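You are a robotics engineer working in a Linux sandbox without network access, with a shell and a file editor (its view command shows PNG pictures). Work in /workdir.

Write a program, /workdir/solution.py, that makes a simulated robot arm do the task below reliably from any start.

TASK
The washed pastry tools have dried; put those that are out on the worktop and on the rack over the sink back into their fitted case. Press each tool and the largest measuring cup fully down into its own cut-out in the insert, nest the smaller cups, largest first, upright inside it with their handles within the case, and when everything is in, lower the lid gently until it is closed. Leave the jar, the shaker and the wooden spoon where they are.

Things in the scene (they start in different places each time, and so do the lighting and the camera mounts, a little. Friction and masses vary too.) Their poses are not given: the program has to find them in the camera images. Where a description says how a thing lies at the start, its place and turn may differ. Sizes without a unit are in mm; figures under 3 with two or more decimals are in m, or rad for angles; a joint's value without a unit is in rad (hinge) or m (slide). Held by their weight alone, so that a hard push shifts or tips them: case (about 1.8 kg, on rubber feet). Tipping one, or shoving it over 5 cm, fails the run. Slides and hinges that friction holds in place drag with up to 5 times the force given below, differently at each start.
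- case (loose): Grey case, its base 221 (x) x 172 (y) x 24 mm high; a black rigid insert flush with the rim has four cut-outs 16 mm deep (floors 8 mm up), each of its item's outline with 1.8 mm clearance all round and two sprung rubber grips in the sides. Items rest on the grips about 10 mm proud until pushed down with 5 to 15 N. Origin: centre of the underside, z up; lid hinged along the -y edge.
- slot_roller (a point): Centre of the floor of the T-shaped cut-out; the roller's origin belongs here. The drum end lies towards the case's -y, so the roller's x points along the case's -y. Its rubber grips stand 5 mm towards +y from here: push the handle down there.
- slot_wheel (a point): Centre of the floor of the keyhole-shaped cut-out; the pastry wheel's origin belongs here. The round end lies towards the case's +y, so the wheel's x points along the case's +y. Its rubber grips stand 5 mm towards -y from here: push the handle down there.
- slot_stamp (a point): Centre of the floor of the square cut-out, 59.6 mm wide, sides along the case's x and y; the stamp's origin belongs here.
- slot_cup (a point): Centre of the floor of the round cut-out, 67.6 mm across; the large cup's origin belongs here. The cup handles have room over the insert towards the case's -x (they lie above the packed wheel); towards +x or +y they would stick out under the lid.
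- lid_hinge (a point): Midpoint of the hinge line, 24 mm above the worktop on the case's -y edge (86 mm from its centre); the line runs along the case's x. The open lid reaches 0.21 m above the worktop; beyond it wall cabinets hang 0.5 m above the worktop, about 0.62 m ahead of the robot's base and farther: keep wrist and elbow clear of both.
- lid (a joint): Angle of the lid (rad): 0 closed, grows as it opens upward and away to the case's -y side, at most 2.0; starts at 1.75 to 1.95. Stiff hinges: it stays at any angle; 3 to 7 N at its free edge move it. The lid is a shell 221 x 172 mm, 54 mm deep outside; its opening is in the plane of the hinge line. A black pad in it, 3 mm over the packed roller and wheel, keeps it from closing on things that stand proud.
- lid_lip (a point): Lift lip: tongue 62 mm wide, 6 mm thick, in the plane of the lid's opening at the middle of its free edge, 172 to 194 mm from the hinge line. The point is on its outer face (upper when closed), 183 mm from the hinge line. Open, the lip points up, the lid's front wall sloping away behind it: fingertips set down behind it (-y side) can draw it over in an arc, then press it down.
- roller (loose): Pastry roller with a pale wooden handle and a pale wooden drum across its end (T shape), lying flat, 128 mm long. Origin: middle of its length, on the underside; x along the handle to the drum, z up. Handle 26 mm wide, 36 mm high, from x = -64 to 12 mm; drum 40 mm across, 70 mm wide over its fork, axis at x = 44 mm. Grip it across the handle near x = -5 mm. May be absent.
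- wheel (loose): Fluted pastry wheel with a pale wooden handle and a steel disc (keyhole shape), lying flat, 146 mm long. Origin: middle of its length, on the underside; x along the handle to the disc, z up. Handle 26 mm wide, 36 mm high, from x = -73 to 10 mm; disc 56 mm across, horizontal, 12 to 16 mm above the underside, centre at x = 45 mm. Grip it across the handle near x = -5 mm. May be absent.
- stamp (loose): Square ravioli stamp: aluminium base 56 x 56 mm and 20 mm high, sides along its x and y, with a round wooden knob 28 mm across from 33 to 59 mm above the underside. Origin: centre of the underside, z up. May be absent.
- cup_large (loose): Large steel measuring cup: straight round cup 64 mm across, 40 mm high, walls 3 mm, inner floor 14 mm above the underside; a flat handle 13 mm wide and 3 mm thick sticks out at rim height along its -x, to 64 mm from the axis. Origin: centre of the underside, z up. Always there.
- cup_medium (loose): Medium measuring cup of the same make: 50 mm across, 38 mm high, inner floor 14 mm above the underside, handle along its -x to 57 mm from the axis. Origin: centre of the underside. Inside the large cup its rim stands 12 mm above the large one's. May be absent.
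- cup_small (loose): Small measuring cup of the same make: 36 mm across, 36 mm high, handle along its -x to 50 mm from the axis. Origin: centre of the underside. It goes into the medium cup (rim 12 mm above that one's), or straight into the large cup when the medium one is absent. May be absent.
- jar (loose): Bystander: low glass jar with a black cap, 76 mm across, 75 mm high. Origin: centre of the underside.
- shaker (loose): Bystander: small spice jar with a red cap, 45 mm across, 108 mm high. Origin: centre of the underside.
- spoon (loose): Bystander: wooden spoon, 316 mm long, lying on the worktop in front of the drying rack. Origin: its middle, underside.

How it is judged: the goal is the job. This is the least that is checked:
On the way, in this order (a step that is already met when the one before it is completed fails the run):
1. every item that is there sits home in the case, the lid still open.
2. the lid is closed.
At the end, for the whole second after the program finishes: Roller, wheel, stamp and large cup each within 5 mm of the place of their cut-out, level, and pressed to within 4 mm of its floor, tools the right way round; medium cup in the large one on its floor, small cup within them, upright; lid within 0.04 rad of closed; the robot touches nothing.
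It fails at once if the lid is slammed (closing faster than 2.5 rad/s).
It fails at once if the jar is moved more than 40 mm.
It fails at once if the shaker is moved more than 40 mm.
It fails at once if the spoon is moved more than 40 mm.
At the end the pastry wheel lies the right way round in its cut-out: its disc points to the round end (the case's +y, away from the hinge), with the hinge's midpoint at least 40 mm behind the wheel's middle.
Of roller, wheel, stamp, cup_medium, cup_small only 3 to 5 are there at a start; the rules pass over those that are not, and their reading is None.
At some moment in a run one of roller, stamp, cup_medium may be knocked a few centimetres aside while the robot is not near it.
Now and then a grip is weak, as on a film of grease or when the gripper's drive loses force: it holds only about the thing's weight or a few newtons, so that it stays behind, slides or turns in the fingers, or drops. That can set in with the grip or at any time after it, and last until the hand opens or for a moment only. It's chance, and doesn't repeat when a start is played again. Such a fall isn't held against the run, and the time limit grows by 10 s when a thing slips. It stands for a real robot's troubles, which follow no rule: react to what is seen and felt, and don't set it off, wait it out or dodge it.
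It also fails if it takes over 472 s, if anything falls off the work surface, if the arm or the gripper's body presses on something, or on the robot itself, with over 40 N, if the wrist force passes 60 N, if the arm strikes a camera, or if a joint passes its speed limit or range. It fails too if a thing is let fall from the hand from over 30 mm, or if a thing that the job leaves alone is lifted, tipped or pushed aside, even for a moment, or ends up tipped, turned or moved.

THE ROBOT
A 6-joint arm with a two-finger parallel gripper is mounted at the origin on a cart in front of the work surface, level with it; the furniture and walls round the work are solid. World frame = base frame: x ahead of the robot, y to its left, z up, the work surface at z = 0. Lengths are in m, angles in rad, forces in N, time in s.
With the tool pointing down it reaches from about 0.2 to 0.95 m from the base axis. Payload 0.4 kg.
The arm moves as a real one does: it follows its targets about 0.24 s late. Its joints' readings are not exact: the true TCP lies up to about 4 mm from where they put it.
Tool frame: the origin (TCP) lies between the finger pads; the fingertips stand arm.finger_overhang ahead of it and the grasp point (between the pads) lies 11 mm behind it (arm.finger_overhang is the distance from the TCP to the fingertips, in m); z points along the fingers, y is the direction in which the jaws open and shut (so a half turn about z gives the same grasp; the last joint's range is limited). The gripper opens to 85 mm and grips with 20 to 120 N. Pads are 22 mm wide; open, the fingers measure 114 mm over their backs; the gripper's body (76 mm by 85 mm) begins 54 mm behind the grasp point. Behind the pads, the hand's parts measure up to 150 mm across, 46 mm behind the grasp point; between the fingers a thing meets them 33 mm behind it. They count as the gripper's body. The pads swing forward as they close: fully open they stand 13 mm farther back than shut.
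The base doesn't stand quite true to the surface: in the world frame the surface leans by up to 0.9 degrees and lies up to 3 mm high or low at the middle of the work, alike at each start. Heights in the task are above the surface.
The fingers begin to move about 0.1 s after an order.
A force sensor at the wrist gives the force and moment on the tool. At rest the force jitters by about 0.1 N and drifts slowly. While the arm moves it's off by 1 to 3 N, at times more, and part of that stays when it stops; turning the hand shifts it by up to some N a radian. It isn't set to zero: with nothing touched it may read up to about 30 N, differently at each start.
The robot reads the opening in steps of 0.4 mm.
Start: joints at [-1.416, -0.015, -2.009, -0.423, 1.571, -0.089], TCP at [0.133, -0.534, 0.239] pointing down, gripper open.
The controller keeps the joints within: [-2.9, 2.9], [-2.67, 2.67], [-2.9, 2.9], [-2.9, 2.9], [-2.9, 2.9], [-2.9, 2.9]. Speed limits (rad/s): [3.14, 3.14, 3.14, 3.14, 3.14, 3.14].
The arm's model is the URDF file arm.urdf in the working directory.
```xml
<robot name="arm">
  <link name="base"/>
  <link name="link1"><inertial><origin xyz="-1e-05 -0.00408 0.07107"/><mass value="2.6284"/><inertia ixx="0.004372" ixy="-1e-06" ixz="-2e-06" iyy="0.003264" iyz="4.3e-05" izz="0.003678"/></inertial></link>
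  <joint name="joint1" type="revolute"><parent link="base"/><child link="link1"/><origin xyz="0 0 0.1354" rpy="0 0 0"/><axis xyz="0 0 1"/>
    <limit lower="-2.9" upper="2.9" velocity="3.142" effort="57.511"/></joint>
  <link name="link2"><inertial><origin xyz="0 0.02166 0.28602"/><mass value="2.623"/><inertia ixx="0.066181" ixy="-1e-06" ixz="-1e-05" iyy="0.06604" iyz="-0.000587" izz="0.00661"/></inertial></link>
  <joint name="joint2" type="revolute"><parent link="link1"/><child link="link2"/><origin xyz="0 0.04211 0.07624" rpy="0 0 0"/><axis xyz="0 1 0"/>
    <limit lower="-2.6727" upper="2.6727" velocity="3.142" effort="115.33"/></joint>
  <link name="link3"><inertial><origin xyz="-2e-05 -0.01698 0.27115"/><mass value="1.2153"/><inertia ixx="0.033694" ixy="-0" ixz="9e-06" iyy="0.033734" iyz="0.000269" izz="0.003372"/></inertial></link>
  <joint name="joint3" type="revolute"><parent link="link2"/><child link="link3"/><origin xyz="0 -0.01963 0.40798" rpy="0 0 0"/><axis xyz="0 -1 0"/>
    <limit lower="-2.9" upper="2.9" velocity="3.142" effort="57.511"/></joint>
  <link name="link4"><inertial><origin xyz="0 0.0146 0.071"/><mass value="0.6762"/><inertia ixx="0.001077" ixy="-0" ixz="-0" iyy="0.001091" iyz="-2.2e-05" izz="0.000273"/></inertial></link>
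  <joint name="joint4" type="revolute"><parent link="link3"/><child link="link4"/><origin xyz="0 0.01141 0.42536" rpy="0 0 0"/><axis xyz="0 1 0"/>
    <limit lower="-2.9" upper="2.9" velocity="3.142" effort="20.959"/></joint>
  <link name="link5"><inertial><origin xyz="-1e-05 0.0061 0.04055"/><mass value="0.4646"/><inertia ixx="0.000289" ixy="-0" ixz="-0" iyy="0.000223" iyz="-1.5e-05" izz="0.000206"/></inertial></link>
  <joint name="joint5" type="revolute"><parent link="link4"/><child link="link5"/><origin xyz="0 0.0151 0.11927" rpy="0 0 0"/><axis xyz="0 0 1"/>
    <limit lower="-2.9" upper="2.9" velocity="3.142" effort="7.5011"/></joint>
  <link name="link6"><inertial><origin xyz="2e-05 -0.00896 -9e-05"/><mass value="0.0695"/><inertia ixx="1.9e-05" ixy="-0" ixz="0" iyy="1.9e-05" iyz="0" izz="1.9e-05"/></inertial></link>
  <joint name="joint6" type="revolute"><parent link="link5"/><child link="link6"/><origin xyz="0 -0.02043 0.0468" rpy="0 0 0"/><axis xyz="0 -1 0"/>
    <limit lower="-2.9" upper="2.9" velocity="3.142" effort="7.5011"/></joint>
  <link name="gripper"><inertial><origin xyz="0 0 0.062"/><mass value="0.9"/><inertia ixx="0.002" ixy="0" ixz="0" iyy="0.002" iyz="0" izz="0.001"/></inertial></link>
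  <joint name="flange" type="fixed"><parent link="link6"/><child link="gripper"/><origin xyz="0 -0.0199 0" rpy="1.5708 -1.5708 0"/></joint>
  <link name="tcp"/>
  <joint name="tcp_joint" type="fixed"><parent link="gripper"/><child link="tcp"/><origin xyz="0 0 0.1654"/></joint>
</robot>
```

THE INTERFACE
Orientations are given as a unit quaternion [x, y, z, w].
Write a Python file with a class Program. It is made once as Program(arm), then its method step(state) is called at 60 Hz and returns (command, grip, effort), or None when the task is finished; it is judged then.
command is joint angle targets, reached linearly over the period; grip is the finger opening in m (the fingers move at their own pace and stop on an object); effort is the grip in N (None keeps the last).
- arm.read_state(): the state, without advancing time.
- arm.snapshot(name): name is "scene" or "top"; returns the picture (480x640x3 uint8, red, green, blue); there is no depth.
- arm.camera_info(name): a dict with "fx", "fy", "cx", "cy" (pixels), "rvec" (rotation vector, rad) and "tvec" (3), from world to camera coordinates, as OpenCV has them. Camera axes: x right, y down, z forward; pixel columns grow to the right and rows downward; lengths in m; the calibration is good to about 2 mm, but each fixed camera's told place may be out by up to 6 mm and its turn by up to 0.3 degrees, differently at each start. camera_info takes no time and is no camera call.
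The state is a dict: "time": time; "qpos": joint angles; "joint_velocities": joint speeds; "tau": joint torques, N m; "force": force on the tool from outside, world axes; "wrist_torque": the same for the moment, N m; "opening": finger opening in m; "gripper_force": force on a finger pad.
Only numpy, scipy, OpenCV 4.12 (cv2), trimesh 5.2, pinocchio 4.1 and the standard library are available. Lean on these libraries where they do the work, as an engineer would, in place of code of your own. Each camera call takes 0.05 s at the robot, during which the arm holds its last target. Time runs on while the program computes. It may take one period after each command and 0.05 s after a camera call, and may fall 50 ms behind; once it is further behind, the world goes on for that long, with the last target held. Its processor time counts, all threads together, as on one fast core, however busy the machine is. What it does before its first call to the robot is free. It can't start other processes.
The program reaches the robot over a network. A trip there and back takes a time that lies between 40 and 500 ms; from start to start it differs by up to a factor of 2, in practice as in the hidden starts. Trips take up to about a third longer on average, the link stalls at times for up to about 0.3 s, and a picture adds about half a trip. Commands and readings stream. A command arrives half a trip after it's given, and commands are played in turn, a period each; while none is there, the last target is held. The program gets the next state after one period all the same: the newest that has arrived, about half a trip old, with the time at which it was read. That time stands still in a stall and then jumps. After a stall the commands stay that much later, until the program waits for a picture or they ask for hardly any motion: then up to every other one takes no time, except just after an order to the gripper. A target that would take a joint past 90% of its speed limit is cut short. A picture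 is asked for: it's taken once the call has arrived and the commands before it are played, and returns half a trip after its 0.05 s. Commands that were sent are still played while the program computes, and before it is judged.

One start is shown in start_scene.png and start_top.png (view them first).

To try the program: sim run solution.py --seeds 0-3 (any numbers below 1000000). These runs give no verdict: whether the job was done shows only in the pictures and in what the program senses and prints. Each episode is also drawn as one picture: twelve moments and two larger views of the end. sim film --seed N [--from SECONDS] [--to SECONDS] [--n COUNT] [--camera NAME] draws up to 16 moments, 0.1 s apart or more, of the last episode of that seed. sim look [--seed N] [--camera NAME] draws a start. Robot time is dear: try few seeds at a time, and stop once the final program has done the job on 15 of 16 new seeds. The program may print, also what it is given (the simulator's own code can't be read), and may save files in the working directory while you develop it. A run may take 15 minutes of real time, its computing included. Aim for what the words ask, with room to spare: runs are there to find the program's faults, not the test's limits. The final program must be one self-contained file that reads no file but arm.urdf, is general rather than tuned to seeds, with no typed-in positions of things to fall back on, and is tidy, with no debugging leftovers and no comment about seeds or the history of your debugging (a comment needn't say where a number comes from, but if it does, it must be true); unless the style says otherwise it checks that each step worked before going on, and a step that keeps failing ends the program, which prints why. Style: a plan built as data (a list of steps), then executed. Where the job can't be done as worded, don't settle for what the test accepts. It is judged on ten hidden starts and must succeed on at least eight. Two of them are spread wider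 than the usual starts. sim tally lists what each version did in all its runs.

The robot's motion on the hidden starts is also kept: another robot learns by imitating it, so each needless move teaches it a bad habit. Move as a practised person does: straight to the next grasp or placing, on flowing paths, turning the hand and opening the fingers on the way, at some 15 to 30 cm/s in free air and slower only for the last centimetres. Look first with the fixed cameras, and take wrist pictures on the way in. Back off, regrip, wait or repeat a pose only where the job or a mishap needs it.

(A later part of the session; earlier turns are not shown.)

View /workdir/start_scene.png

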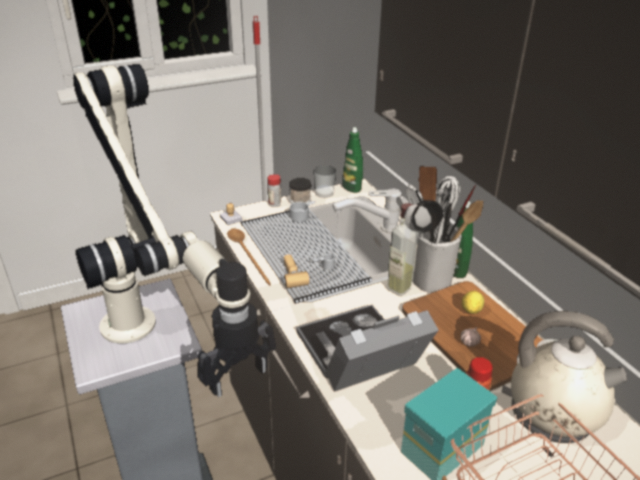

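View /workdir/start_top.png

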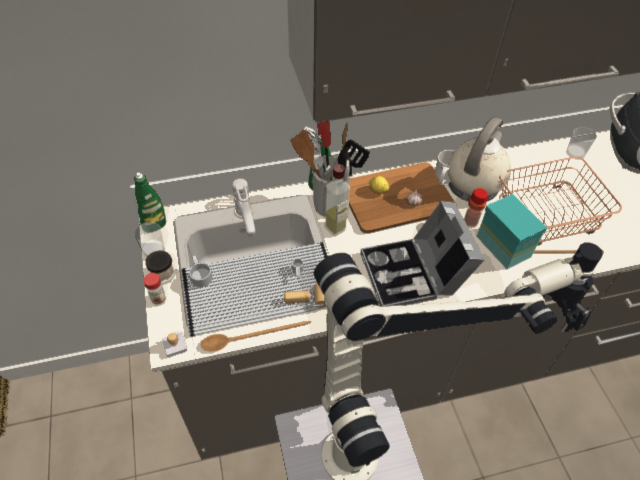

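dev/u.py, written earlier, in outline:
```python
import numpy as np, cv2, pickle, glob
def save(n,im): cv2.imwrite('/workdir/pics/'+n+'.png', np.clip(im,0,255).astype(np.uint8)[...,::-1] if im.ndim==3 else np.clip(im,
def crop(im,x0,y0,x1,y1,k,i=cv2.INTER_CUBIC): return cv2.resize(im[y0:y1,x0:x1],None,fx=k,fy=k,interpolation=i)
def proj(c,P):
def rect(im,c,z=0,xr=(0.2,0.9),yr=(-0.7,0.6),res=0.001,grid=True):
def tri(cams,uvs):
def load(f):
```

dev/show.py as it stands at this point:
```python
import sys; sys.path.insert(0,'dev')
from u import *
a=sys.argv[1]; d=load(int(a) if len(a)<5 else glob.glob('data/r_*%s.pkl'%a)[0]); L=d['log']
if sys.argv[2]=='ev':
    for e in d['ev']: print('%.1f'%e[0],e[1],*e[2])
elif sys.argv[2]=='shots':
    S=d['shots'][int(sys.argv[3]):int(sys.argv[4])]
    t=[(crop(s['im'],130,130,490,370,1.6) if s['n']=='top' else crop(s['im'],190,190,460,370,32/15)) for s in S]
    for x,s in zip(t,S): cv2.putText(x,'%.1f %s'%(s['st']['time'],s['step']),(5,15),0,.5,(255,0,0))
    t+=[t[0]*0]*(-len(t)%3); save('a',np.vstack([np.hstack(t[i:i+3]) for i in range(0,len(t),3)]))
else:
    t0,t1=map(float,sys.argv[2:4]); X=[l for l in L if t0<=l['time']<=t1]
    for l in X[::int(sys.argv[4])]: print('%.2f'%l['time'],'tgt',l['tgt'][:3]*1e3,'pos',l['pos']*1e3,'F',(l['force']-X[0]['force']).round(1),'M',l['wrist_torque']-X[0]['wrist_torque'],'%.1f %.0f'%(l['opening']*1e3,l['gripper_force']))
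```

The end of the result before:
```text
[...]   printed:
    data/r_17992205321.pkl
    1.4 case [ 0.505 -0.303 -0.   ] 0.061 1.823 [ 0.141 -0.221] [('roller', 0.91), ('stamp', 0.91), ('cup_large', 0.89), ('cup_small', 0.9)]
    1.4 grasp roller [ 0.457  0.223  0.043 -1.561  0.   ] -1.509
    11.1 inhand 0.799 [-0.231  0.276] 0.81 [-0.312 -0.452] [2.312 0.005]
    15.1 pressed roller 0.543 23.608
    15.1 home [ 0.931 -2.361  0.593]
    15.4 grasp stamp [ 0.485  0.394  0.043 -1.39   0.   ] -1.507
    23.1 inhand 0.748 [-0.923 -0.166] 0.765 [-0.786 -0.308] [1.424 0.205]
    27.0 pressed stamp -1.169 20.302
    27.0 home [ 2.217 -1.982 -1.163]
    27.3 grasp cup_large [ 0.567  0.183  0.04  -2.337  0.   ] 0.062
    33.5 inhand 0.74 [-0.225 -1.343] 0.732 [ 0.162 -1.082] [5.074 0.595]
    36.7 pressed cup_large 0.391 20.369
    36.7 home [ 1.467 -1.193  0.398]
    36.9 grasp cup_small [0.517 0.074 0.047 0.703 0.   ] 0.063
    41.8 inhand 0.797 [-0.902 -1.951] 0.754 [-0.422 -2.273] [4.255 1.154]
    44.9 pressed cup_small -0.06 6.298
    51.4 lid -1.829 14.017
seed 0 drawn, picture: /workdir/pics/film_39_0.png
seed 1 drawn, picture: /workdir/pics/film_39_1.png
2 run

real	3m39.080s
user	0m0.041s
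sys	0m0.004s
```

View /workdir/pics/film_39_0.png

```bash
cd /workdir; cat >> dev/show.py <<'E'
E
cat > dev/peaks.py <<'E'
import sys; sys.path.insert(0,'dev')
from u import *
for i in range(-int(sys.argv[1]),0):
    d=load(i); L=d['log']; S=[e for e in d['ev'] if e[2][0]=='step']+[(0,len(L))]
    print(sorted(glob.glob('data/r_*'))[i][-9:-4],[(a[2][1][:4],(a[2][2] or '')[-5:],int(max(np.linalg.norm(l['force']-L[a[1]]['force']) for l in L[a[1]:b[1]+5]))) for a,b in zip(S,S[1:]) if b[1]>a[1] and a[2][1] in('seat','close_lid','set_down','push_home')])
E
python3 dev/peaks.py 2; python3 dev/show.py 05315 68.5 77 8;python3 dev/show.py 05315 14 17.5 6; python3 dev/show.py 05315 7.5 8.6 2;  python3 dev/show.py 05315 ev | grep -e still -e case -e gripped -e measured; python3 dev/show.py 05321 ev | grep -e still -e case -e gripped -e measured
```

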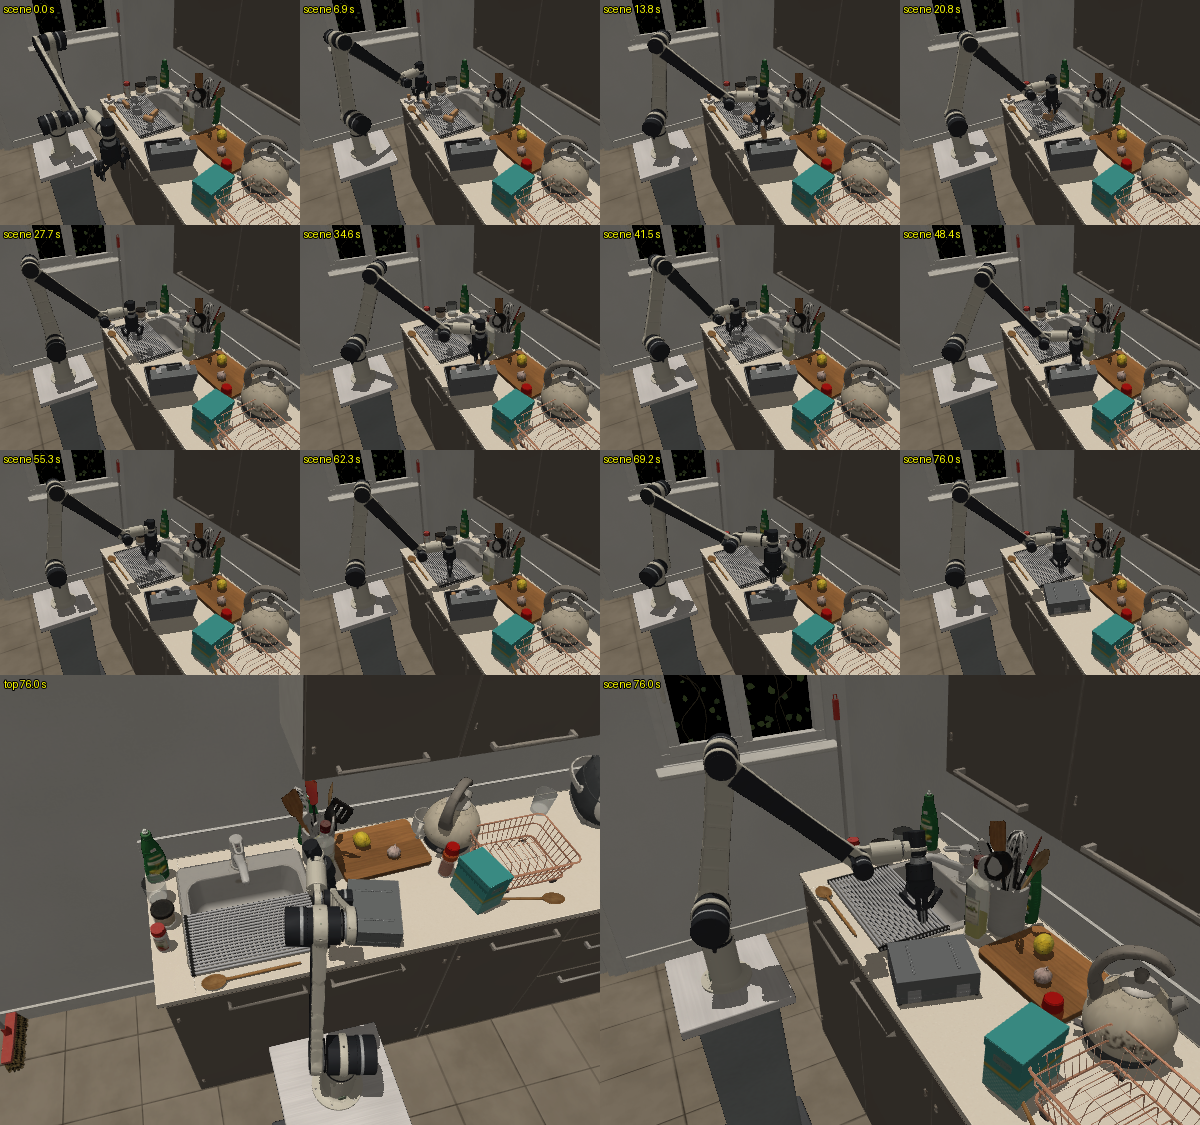

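```text
05315 [('seat', 'wheel', 38), ('seat', 'oller', 50), ('seat', 'stamp', 34), ('seat', 'large', 39), ('seat', 'edium', 22), ('seat', 'small', 12), ('clos', '', 27)]
05321 [('seat', 'oller', 48), ('seat', 'stamp', 26), ('seat', 'large', 40), ('seat', 'small', 11), ('clos', '', 30)]
68.51 tgt [ 485.2  -370.02  226.34] pos [ 531.03 -311.61  164.76] F [0. 0. 0.] M [0. 0. 0.] 0.0 0
68.64 tgt [ 473.59 -388.65  238.92] pos [ 517.95 -327.7   182.24] F [-0.2 -0.2 -1.8] M [-0.   -0.07 -0.04] 0.0 0
68.78 tgt [ 464.86 -412.28  242.22] pos [ 504.93 -343.71  199.75] F [ 0.7 -0.3 -1.1] M [ 0.05 -0.11 -0.04] 0.0 0
68.91 tgt [ 458.39 -433.6   240.  ] pos [ 492.09 -359.73  217.09] F [-1.6 -1.1 -2. ] M [ 0.1  -0.14 -0.05] 0.0 0
69.04 tgt [ 455.76 -442.3   230.8 ] pos [ 480.74 -377.29  231.54] F [-1.9 -0.1 -1.6] M [ 0.16 -0.15 -0.06] 0.0 0
69.17 tgt [ 455.26 -443.95  217.77] pos [ 471.15 -399.13  239.68] F [-0.7 -1.7 -0.1] M [ 0.18 -0.16 -0.04] 0.0 0
69.31 tgt [ 455.27 -443.9   206.67] pos [ 462.21 -421.83  240.28] F [-0.6 -1.3 -1.4] M [ 0.16 -0.16 -0.04] 0.0 0
69.44 tgt [ 456.89 -438.55  202.97] pos [ 457.65 -435.82  233.88] F [-0.1 -1.4 -1.7] M [ 0.14 -0.11 -0.05] 0.0 0
69.58 tgt [ 461.08 -424.68  206.37] pos [ 457.39 -442.39  224.82] F [-0.5 -1.5 -1.3] M [ 0.16 -0.14 -0.04] 0.0 0
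69.71 tgt [ 466.89 -405.46  211.45] pos [ 456.31 -443.39  211.97] F [-0.1 -1.4 -1.3] M [ 0.17 -0.16 -0.06] 0.0 0
69.84 tgt [ 472.98 -385.32  214.61] pos [ 456.11 -440.67  204.97] F [-0.5 -1.9 -1.7] M [ 0.15 -0.14 -0.05] 0.0 0
69.97 tgt [ 479.13 -364.97  215.44] pos [ 457.63 -432.3   204.44] F [ 0.6 -8.3 -3.4] M [-1.12 -0.35 -0.01] 0.0 3
70.11 tgt [ 485.27 -344.66  213.92] pos [ 462.57 -416.72  209.71] F [-0.7 -7.9 -2. ] M [-1.01 -0.   -0.05] 0.0 3
70.24 tgt [ 491.32 -324.63  210.06] pos [ 468.37 -398.14  214.14] F [-2.3 -8.8  1.8] M [-0.92  0.26 -0.06] 0.0 3
70.38 tgt [ 497.21 -305.16  203.86] pos [ 474.5  -378.56  216.56] F [-5.2 -6.5  2.4] M [-0.76  0.6  -0.1 ] -0.0 3
70.51 tgt [ 502.89 -286.35  195.64] pos [ 480.74 -358.64  216.76] F [-6.5 -5.   4.7] M [-0.6   0.99 -0.17] -0.0 3
70.64 tgt [ 508.4  -268.14  186.03] pos [ 487.49 -338.21  214.17] F [-5.5 -4.8  4.1] M [-0.49  0.77 -0.14] -0.0 3
70.78 tgt [ 513.62 -250.86  174.79] pos [ 494.1  -318.2   209.14] F [-5.9 -4.   5.6] M [-0.44  0.7  -0.16] -0.0 3
70.91 tgt [ 518.43 -234.94  161.53] pos [ 500.1  -298.54  202.17] F [-2.1 -5.8  1.2] M [-0.5   0.31 -0.07] -0.0 3
71.04 tgt [ 522.76 -220.63  146.41] pos [ 505.59 -279.97  193.12] F [-1.3 -6.8 -0.7] M [-0.64  0.02 -0.01] 0.0 3
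71.17 tgt [ 526.54 -208.11  129.64] pos [ 510.69 -262.61  182.05] F [-0.4 -8.5 -2.3] M [-0.81 -0.17  0.06] 0.0 3
71.31 tgt [ 529.73 -197.57  111.45] pos [ 515.44 -246.56  169.21] F [-1.1 -7.7 -1.6] M [-0.81 -0.05  0.04] 0.0 2
71.44 tgt [ 532.25 -189.25   92.33] pos [ 519.93 -231.7   154.67] F [-1.6 -7.  -0.9] M [-0.71  0.11 -0.03] -0.0 2
71.58 tgt [ 533.84 -183.97   76.33] pos [ 524.12 -218.36  138.59] F [-3.6 -7.9 -0. ] M [-0.62  0.22 -0.04] -0.0 2
71.71 tgt [ 534.57 -181.56   66.58] pos [ 527.84 -206.87  121.11] F [-2.5 -7.   0.9] M [-0.53  0.24 -0.08] -0.0 2
71.84 tgt [ 535.01 -180.1    58.78] pos [ 530.94 -197.57  102.61] F [-2.6 -6.5  0.8] M [-0.51  0.2  -0.09] -0.0 2
71.97 tgt [ 535.29 -179.16   52.87] pos [ 533.08 -190.9    85.8 ] F [-2.1 -5.9  1.2] M [-0.51  0.13 -0.04] -0.0 2
72.11 tgt [ 535.37 -178.9    51.15] pos [ 534.53 -185.81   73.22] F [-1.1 -6.   1.4] M [-0.49 -0.02  0.  ] -0.0 2
72.24 tgt [ 535.38 -178.89   50.91] pos [ 535.33 -182.39   63.66] F [-1.2 -5.2  2.1] M [-0.46 -0.09 -0.01] -0.0 2
72.38 tgt [ 535.37 -178.89   47.44] pos [ 535.65 -180.16   56.26] F [ 0.2 -5.8  1.5] M [-0.43 -0.18  0.04] -0.0 2
72.51 tgt [ 535.38 -178.89   42.83] pos [ 535.74 -179.14   52.75] F [-0.4 -5.4  2.4] M [-0.41 -0.2   0.04] -0.0 2
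72.64 tgt [ 535.38 -178.89   40.51] pos [ 535.77 -178.99   51.7 ] F [-0.6 -5.3  2.6] M [-0.43 -0.15  0.05] -0.0 2
72.78 tgt [ 535.38 -178.89   39.35] pos [ 535.8  -178.81   48.94] F [ 0.2 -5.   2.4] M [-0.37 -0.22  0.04] -0.0 2
72.91 tgt [ 535.38 -178.89   38.77] pos [ 535.82 -178.56   44.65] F [ 0.1 -4.5  2. ] M [-0.27 -0.37  0.07] -0.0 2
73.04 tgt [ 535.38 -178.89   38.12] pos [ 535.81 -178.46   41.71] F [ 1.3 -4.5  2. ] M [-0.26 -0.46  0.09] 0.0 2
73.17 tgt [ 535.38 -178.89   36.85] pos [ 535.93 -178.5    40.3 ] F [-0.4 -3.1  4.8] M [-0.23 -0.15  0.  ] -0.0 3
73.31 tgt [ 535.38 -178.89   35.94] pos [ 536.1  -178.58   40.1 ] F [-3.5 -2.   9.2] M [-0.21  0.48 -0.2 ] -0.0 5
73.44 tgt [ 535.38 -178.89   35.43] pos [ 536.22 -178.62   39.97] F [-6.2 -0.9 12.9] M [-0.21  1.03 -0.38] -0.0 7
73.58 tgt [ 535.38 -178.89   35.06] pos [ 536.4  -178.68   39.73] F [-10.8   1.4  19.6] M [-0.17  1.98 -0.7 ] -0.0 10
73.71 tgt [ 535.44 -178.66   35.61] pos [ 536.52 -178.7    39.56] F [-14.3   3.1  24.8] M [-0.16  2.72 -0.93] -0.0 13
73.84 tgt [ 536.42 -175.43   44.59] pos [ 536.57 -178.71   39.44] F [-16.5   4.2  27.4] M [-0.2   3.17 -1.06] -0.0 14
73.97 tgt [ 538.77 -167.64   66.2 ] pos [ 536.64 -178.73   39.39] F [-18.3   4.6  29.5] M [-0.23  3.53 -1.18] -0.0 15
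74.11 tgt [ 541.42 -158.88   90.51] pos [ 536.64 -178.7    39.39] F [-18.    4.3  28.9] M [-0.24  3.48 -1.16] -0.0 15
74.24 tgt [ 543.16 -153.13  106.49] pos [ 535.03 -175.76   40.52] F [-0.1 -3.8 -0.4] M [ 0.14 -0.31  0.03] -0.0 1
74.38 tgt [ 543.53 -151.92  109.83] pos [ 534.07 -165.24   51.67] F [-1.2 -1.7 -2.3] M [ 0.55 -0.27 -0.04] 0.0 0
14.01 tgt [ 498.49 -281.22   79.37] pos [ 514.53 -230.59  106.34] F [0. 0. 0.] M [0. 0. 0.] 24.3 71
14.11 tgt [ 498.49 -281.23   69.39] pos [ 508.68 -248.88  102.89] F [0.4 0.2 0. ] M [0.01 0.01 0.  ] 24.3 71
14.21 tgt [ 498.49 -281.23   60.34] pos [ 502.8  -266.82   98.68] F [ 0.8 -0.2 -0.3] M [ 0.   -0.02 -0.  ] 24.3 71
14.31 tgt [ 498.49 -281.23   54.78] pos [ 499.64 -277.02   92.34] F [-0.5 -0.4 -0.4] M [-0.07  0.05  0.  ] 24.3 71
14.41 tgt [ 498.49 -281.23   53.18] pos [ 499.76 -281.32   84.93] F [ 0.7 -0.7 -0.7] M [-0.04  0.04 -0.03] 24.3 71
14.51 tgt [ 498.49 -281.23   53.03] pos [ 500.17 -282.34   75.93] F [ 0.4 -0.1  0.3] M [-0.01  0.02 -0.  ] 24.3 71
14.61 tgt [ 498.49 -281.23   51.29] pos [ 499.48 -281.84   65.9 ] F [ 0.4 -0.5 -0.7] M [-0.    0.   -0.01] 24.3 71
14.71 tgt [ 498.49 -281.23   49.45] pos [ 498.88 -281.42   58.5 ] F [-0.  -0.2 -1.1] M [-0.01  0.04 -0.01] 24.3 71
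14.81 tgt [ 498.49 -281.23   48.36] pos [ 498.72 -281.27   55.05] F [ 0.4  0.1 -0.6] M [-0.02  0.02 -0.01] 24.3 71
14.91 tgt [ 498.49 -281.23   47.71] pos [ 498.84 -281.34   53.99] F [ 0.1 -0.4 -0.8] M [-0.02  0.01 -0.02] 24.3 71
15.01 tgt [ 498.49 -281.23   47.33] pos [ 498.9  -281.37   52.59] F [-0.1 -0.3 -0.7] M [ 0.    0.02 -0.02] 24.3 71
15.11 tgt [ 498.49 -281.23   47.04] pos [ 498.69 -281.21   50.57] F [ 0.   0.1 -0.5] M [-0.01  0.03  0.  ] 24.3 71
15.21 tgt [ 498.49 -281.23   46.33] pos [ 498.6  -281.16   49.15] F [ 0.  -0.3 -0.6] M [-0.01  0.02 -0.02] 24.3 71
15.31 tgt [ 498.49 -281.23   45.5 ] pos [ 498.59 -281.13   48.23] F [ 0.1 -0.3 -0.8] M [-0.02  0.04  0.01] 24.3 71
15.41 tgt [ 498.49 -281.23   42.9 ] pos [ 498.59 -281.13   47.68] F [ 0.2 -0.4 -0.6] M [-0.01  0.02  0.  ] 24.3 71
15.51 tgt [ 498.49 -281.23   38.2 ] pos [ 498.6  -281.12   47.28] F [ 0.1 -0.3 -0.8] M [-0.01  0.01  0.  ] 24.3 71
15.61 tgt [ 498.49 -281.23   34.32] pos [ 498.61 -281.13   46.7 ] F [ 0.3 -0.3 -0.7] M [-0.01  0.02  0.01] 24.3 71
15.71 tgt [ 498.49 -281.23   32.01] pos [ 498.58 -281.21   45.91] F [ 0.7  0.  -0.3] M [-0.03  0.01 -0.  ] 24.3 71
15.81 tgt [ 498.49 -281.23   30.65] pos [ 498.77 -281.36   44.1 ] F [ 0.3 -0.3  0.5] M [-0.04 -0.04 -0.  ] 24.3 72
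15.91 tgt [ 498.49 -281.23   29.84] pos [ 499.8  -281.79   41.74] F [-4.   3.2  9.9] M [0.57 0.83 0.06] 24.3 73
16.01 tgt [ 498.49 -281.23   29.36] pos [ 500.11 -282.17   38.64] F [-1.7  1.   7.2] M [ 0.23  0.35 -0.  ] 24.3 72
16.11 tgt [ 498.49 -281.23   29.07] pos [ 500.17 -282.43   36.11] F [-4.9  1.5 11.1] M [0.58 0.77 0.03] 24.3 73
16.21 tgt [ 498.12 -281.04   28.94] pos [ 500.05 -282.41   35.17] F [-11.1   4.7  20.1] M [1.31 1.85 0.19] 24.3 74
16.31 tgt [ 498.12 -281.04   33.76] pos [ 500.31 -282.52   34.99] F [-14.5   7.4  25.8] M [1.77 2.56 0.24] 24.3 75
16.41 tgt [ 498.12 -281.04   36.17] pos [ 500.37 -282.56   34.9 ] F [-17.2   9.3  29.6] M [2.09 3.02 0.15] 24.3 75
17.01 tgt [ 498.12 -281.04   36.28] pos [ 497.7  -281.27   34.49] F [ 0.5 -0.6  0.9] M [-0.01  0.01  0.  ] 35.9 0
17.11 tgt [ 498.13 -281.04   39.87] pos [ 497.73 -281.28   35.02] F [ 0.3 -0.1  1.3] M [-0.01  0.02 -0.02] 35.9 0
17.21 tgt [ 498.16 -281.03   54.34] pos [ 497.77 -281.32   35.47] F [ 0.4 -0.2  0.6] M [ 0.02 -0.    0.  ] 35.9 0
17.31 tgt [ 498.58 -278.77   77.43] pos [ 497.79 -281.38   35.79] F [ 0.1 -0.3  0.6] M [ 0.    0.01 -0.01] 35.9 0
17.41 tgt [ 500.55 -267.     94.31] pos [ 497.78 -281.32   36.03] F [ 0.4 -0.4  0.3] M [-0.01  0.01  0.  ] 35.9 0
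7.50 tgt [485.05 276.44  42.71] pos [483.53 276.7   48.53] F [0. 0. 0.] M [0. 0. 0.] 47.9 0
7.53 tgt [486.13 274.95  43.98] pos [486.14 275.55  44.7 ] F [ 0.2  0.2 -0.2] M [ 0.01 -0.    0.02] 47.9 0
8.07 tgt [486.13 274.95  43.98] pos [486.16 275.55  44.69] F [-0.2 -0.2  4. ] M [-0.02  0.03 -0.  ] 24.3 72
8.10 tgt [486.13 274.95  43.98] pos [486.14 275.54  44.63] F [0.9 0.5 0.4] M [ 0.03 -0.07 -0.02] 24.7 55
8.13 tgt [486.13 274.95  43.98] pos [486.01 275.44  44.31] F [ 0.1 -0.1  0.7] M [ 0.04 -0.03 -0.  ] 25.5 15
8.17 tgt [486.13 274.95  43.98] pos [485.99 275.37  44.15] F [ 0.2 -0.   0.7] M [ 0.02 -0.06 -0.01] 25.9 5
8.20 tgt [486.13 274.95  43.98] pos [485.98 275.23  43.96] F [ 0.2 -0.1  0.5] M [ 0.01 -0.05 -0.  ] 25.9 4
8.23 tgt [486.13 274.95  43.98] pos [485.98 275.2   43.87] F [ 0.2 -0.1  0.7] M [ 0.02 -0.03  0.  ] 25.9 3
8.27 tgt [486.13 274.95  43.98] pos [485.98 275.16  43.82] F [ 0.1 -0.   0.5] M [ 0.01 -0.03  0.01] 25.9 3
8.30 tgt [486.13 274.95  43.98] pos [485.98 275.13  43.77] F [ 0.2 -0.1  0.4] M [ 0.03 -0.02  0.01] 25.9 3
8.33 tgt [486.13 274.95  43.98] pos [485.97 275.11  43.75] F [ 0.  -0.4  0.5] M [ 0.02 -0.02 -0.01] 25.9 3
8.37 tgt [486.13 274.95  43.98] pos [485.98 275.08  43.75] F [-0.1 -0.2  0.4] M [ 0.03 -0.    0.01] 25.9 3
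8.40 tgt [486.13 274.95  43.98] pos [486.   275.1   43.77] F [-0.1 -0.2  0.4] M [ 0.05 -0.01  0.01] 25.9 3
8.43 tgt [486.13 274.95  43.98] pos [485.98 275.07  43.74] F [-0.3 -0.2  0.5] M [ 0.05  0.01 -0.  ] 25.9 3
8.47 tgt [486.13 274.95  43.98] pos [485.99 275.06  43.74] F [-0.3 -0.1  0.5] M [ 0.06  0.01 -0.01] 25.9 3
8.50 tgt [486.13 274.95  43.98] pos [485.99 275.04  43.74] F [-0.1  0.   0.4] M [ 0.05  0.03 -0.01] 25.9 3
8.53 tgt [486.13 274.95  43.98] pos [486.   275.04  43.74] F [-0.3  0.1  0.4] M [ 0.03  0.05 -0.03] 25.9 3
8.57 tgt [486.13 274.95  43.98] pos [486.   275.03  43.74] F [-0.2  0.   0.4] M [ 0.04  0.04 -0.  ] 25.9 3
8.60 tgt [486.13 274.95  43.98] pos [486.01 275.01  43.74] F [-0.3 -0.1  0.4] M [0.04 0.03 0.  ] 25.9 3
1.4 94 case 0.9429152607917786 [0.56 0.45] 0.003857341732252273
1.4 94 measured roller [582.29  41.86  15.04] [(0.92, 3.707), (0.91, 3.733)]
1.4 94 measured wheel [484.78 281.44  15.01] [(0.95, 1.642), (0.95, 1.612)]
1.4 94 measured stamp [414.26 392.01   0.13] [(0.97, 0.445), (0.9, 0.408)]
1.4 94 measured cup_large [521.23 144.06  15.07] [(0.95, 4.766), (0.92, 4.704)]
1.4 94 measured cup_medium [558.64 274.79  14.9 ] [(0.93, 3.115), (0.91, 3.105)]
1.4 94 measured cup_small [515.45 -61.63  15.16] [(0.94, 5.801), (0.88, 5.81)]
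1.4 94 case [ 0.51 -0.28 -0.  ] -0.29614265826774777 1.9142725351148953 [0.06 0.19] [('roller', 0.92), ('wheel', 0.95), ('stamp', 0.94), ('cup_large', 0.93), ('cup_medium', 0.92), ('cup_small', 0.92)]
7.5 293 case 0.9462913870811462 [-0.02  0.01] 0.0008923345981283748
9.6 385 gripped 24.339 71.89288258552551
16.5 736 still stamp top 0.9644081592559814 0.9664327800273895 [0.04 0.01]
16.5 736 still cup_medium top 0.9412412345409393 0.9258846342563629 [-0.07 -0.08]
16.5 736 still roller top 0.9231083393096924 0.9232072830200195 [0.01 0.08]
19.5 886 case 0.8731617331504822 [-0.01 -0.1 ] 0.0008413540565148647
20.1 894 gripped 24.339 72.05686569213867
25.4 1184 still stamp top 0.964063286781311 0.9664327800273895 [0.04 0.01]
25.4 1184 still cup_medium top 0.9416361153125763 0.9258846342563629 [-0.07 -0.08]
29.4 1394 case 0.8874931633472443 [-0.02 -0.01] -0.0020066935113644546
30.1 1402 gripped 25.935 68.87044072151184
36.8 1778 still cup_medium top 0.9414722323417664 0.9258846342563629 [-0.08 -0.07]
40.1 1946 case 0.8673115372657776 [ 0.14 -0.05] 0.002889026630245428
42.3 2046 gripped 60.648 82.28909994475543
47.8 2345 still cup_medium top 0.9413585662841797 0.9258846342563629 [-0.09 -0.07]
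51.4 2531 case 0.0 [ 0.13 -0.12] -0.0045382275533062955
53.5 2624 gripped 46.683 75.7606590539217
61.9 3097 case 0.0 [ 0. -1.] 0.0
62.5 3105 gripped 32.319 73.68522215634584
1.4 94 case 0.9181914031505585 [0.31 0.17] -0.038650420202605625
1.4 94 measured roller [456.82 217.74  15.05] [(0.92, 4.723), (0.89, 4.721)]
1.4 94 measured stamp [485.92 395.86  -0.05] [(0.95, 0.182), (0.85, 0.179)]
1.4 94 measured cup_large [568.6  184.33  15.19] [(0.93, 3.959), (0.91, 3.933)]
1.4 94 measured cup_small [518.18  75.38  15.18] [(0.91, 0.68), (0.89, 0.727)]
1.4 94 case [ 0.51 -0.3  -0.  ] 0.06134957979739424 1.8225585033862217 [ 0.14 -0.22] [('roller', 0.91), ('stamp', 0.91), ('cup_large', 0.89), ('cup_small', 0.9)]
1.4 94 still stamp top 0.9451038241386414 0.945327877998352 [-0.09 -0.  ]
1.4 94 still roller top 0.9213286638259888 0.9217612743377686 [-0.02  0.06]
7.9 280 case 0.9172351658344269 [-0.07 -0.02] 0.0022611921080645594
8.6 288 gripped 24.339 71.82640314102173
15.4 630 still stamp top 0.9435270726680756 0.945327877998352 [-0.05  0.  ]
19.5 851 case 0.8767363131046295 [-0.01 -0.07] -0.001198259183054308
20.2 859 gripped 25.935 68.75700116157532
30.3 1435 case 0.8602623343467712 [-0.03 -0.04] 0.0010463352499080411
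30.9 1443 gripped 62.244 75.86912244558334
39.4 1917 case 0.8443723618984222 [ 0.02 -0.05] -0.0003256921308702476
40.0 1925 gripped 32.319 73.25201734900475
```

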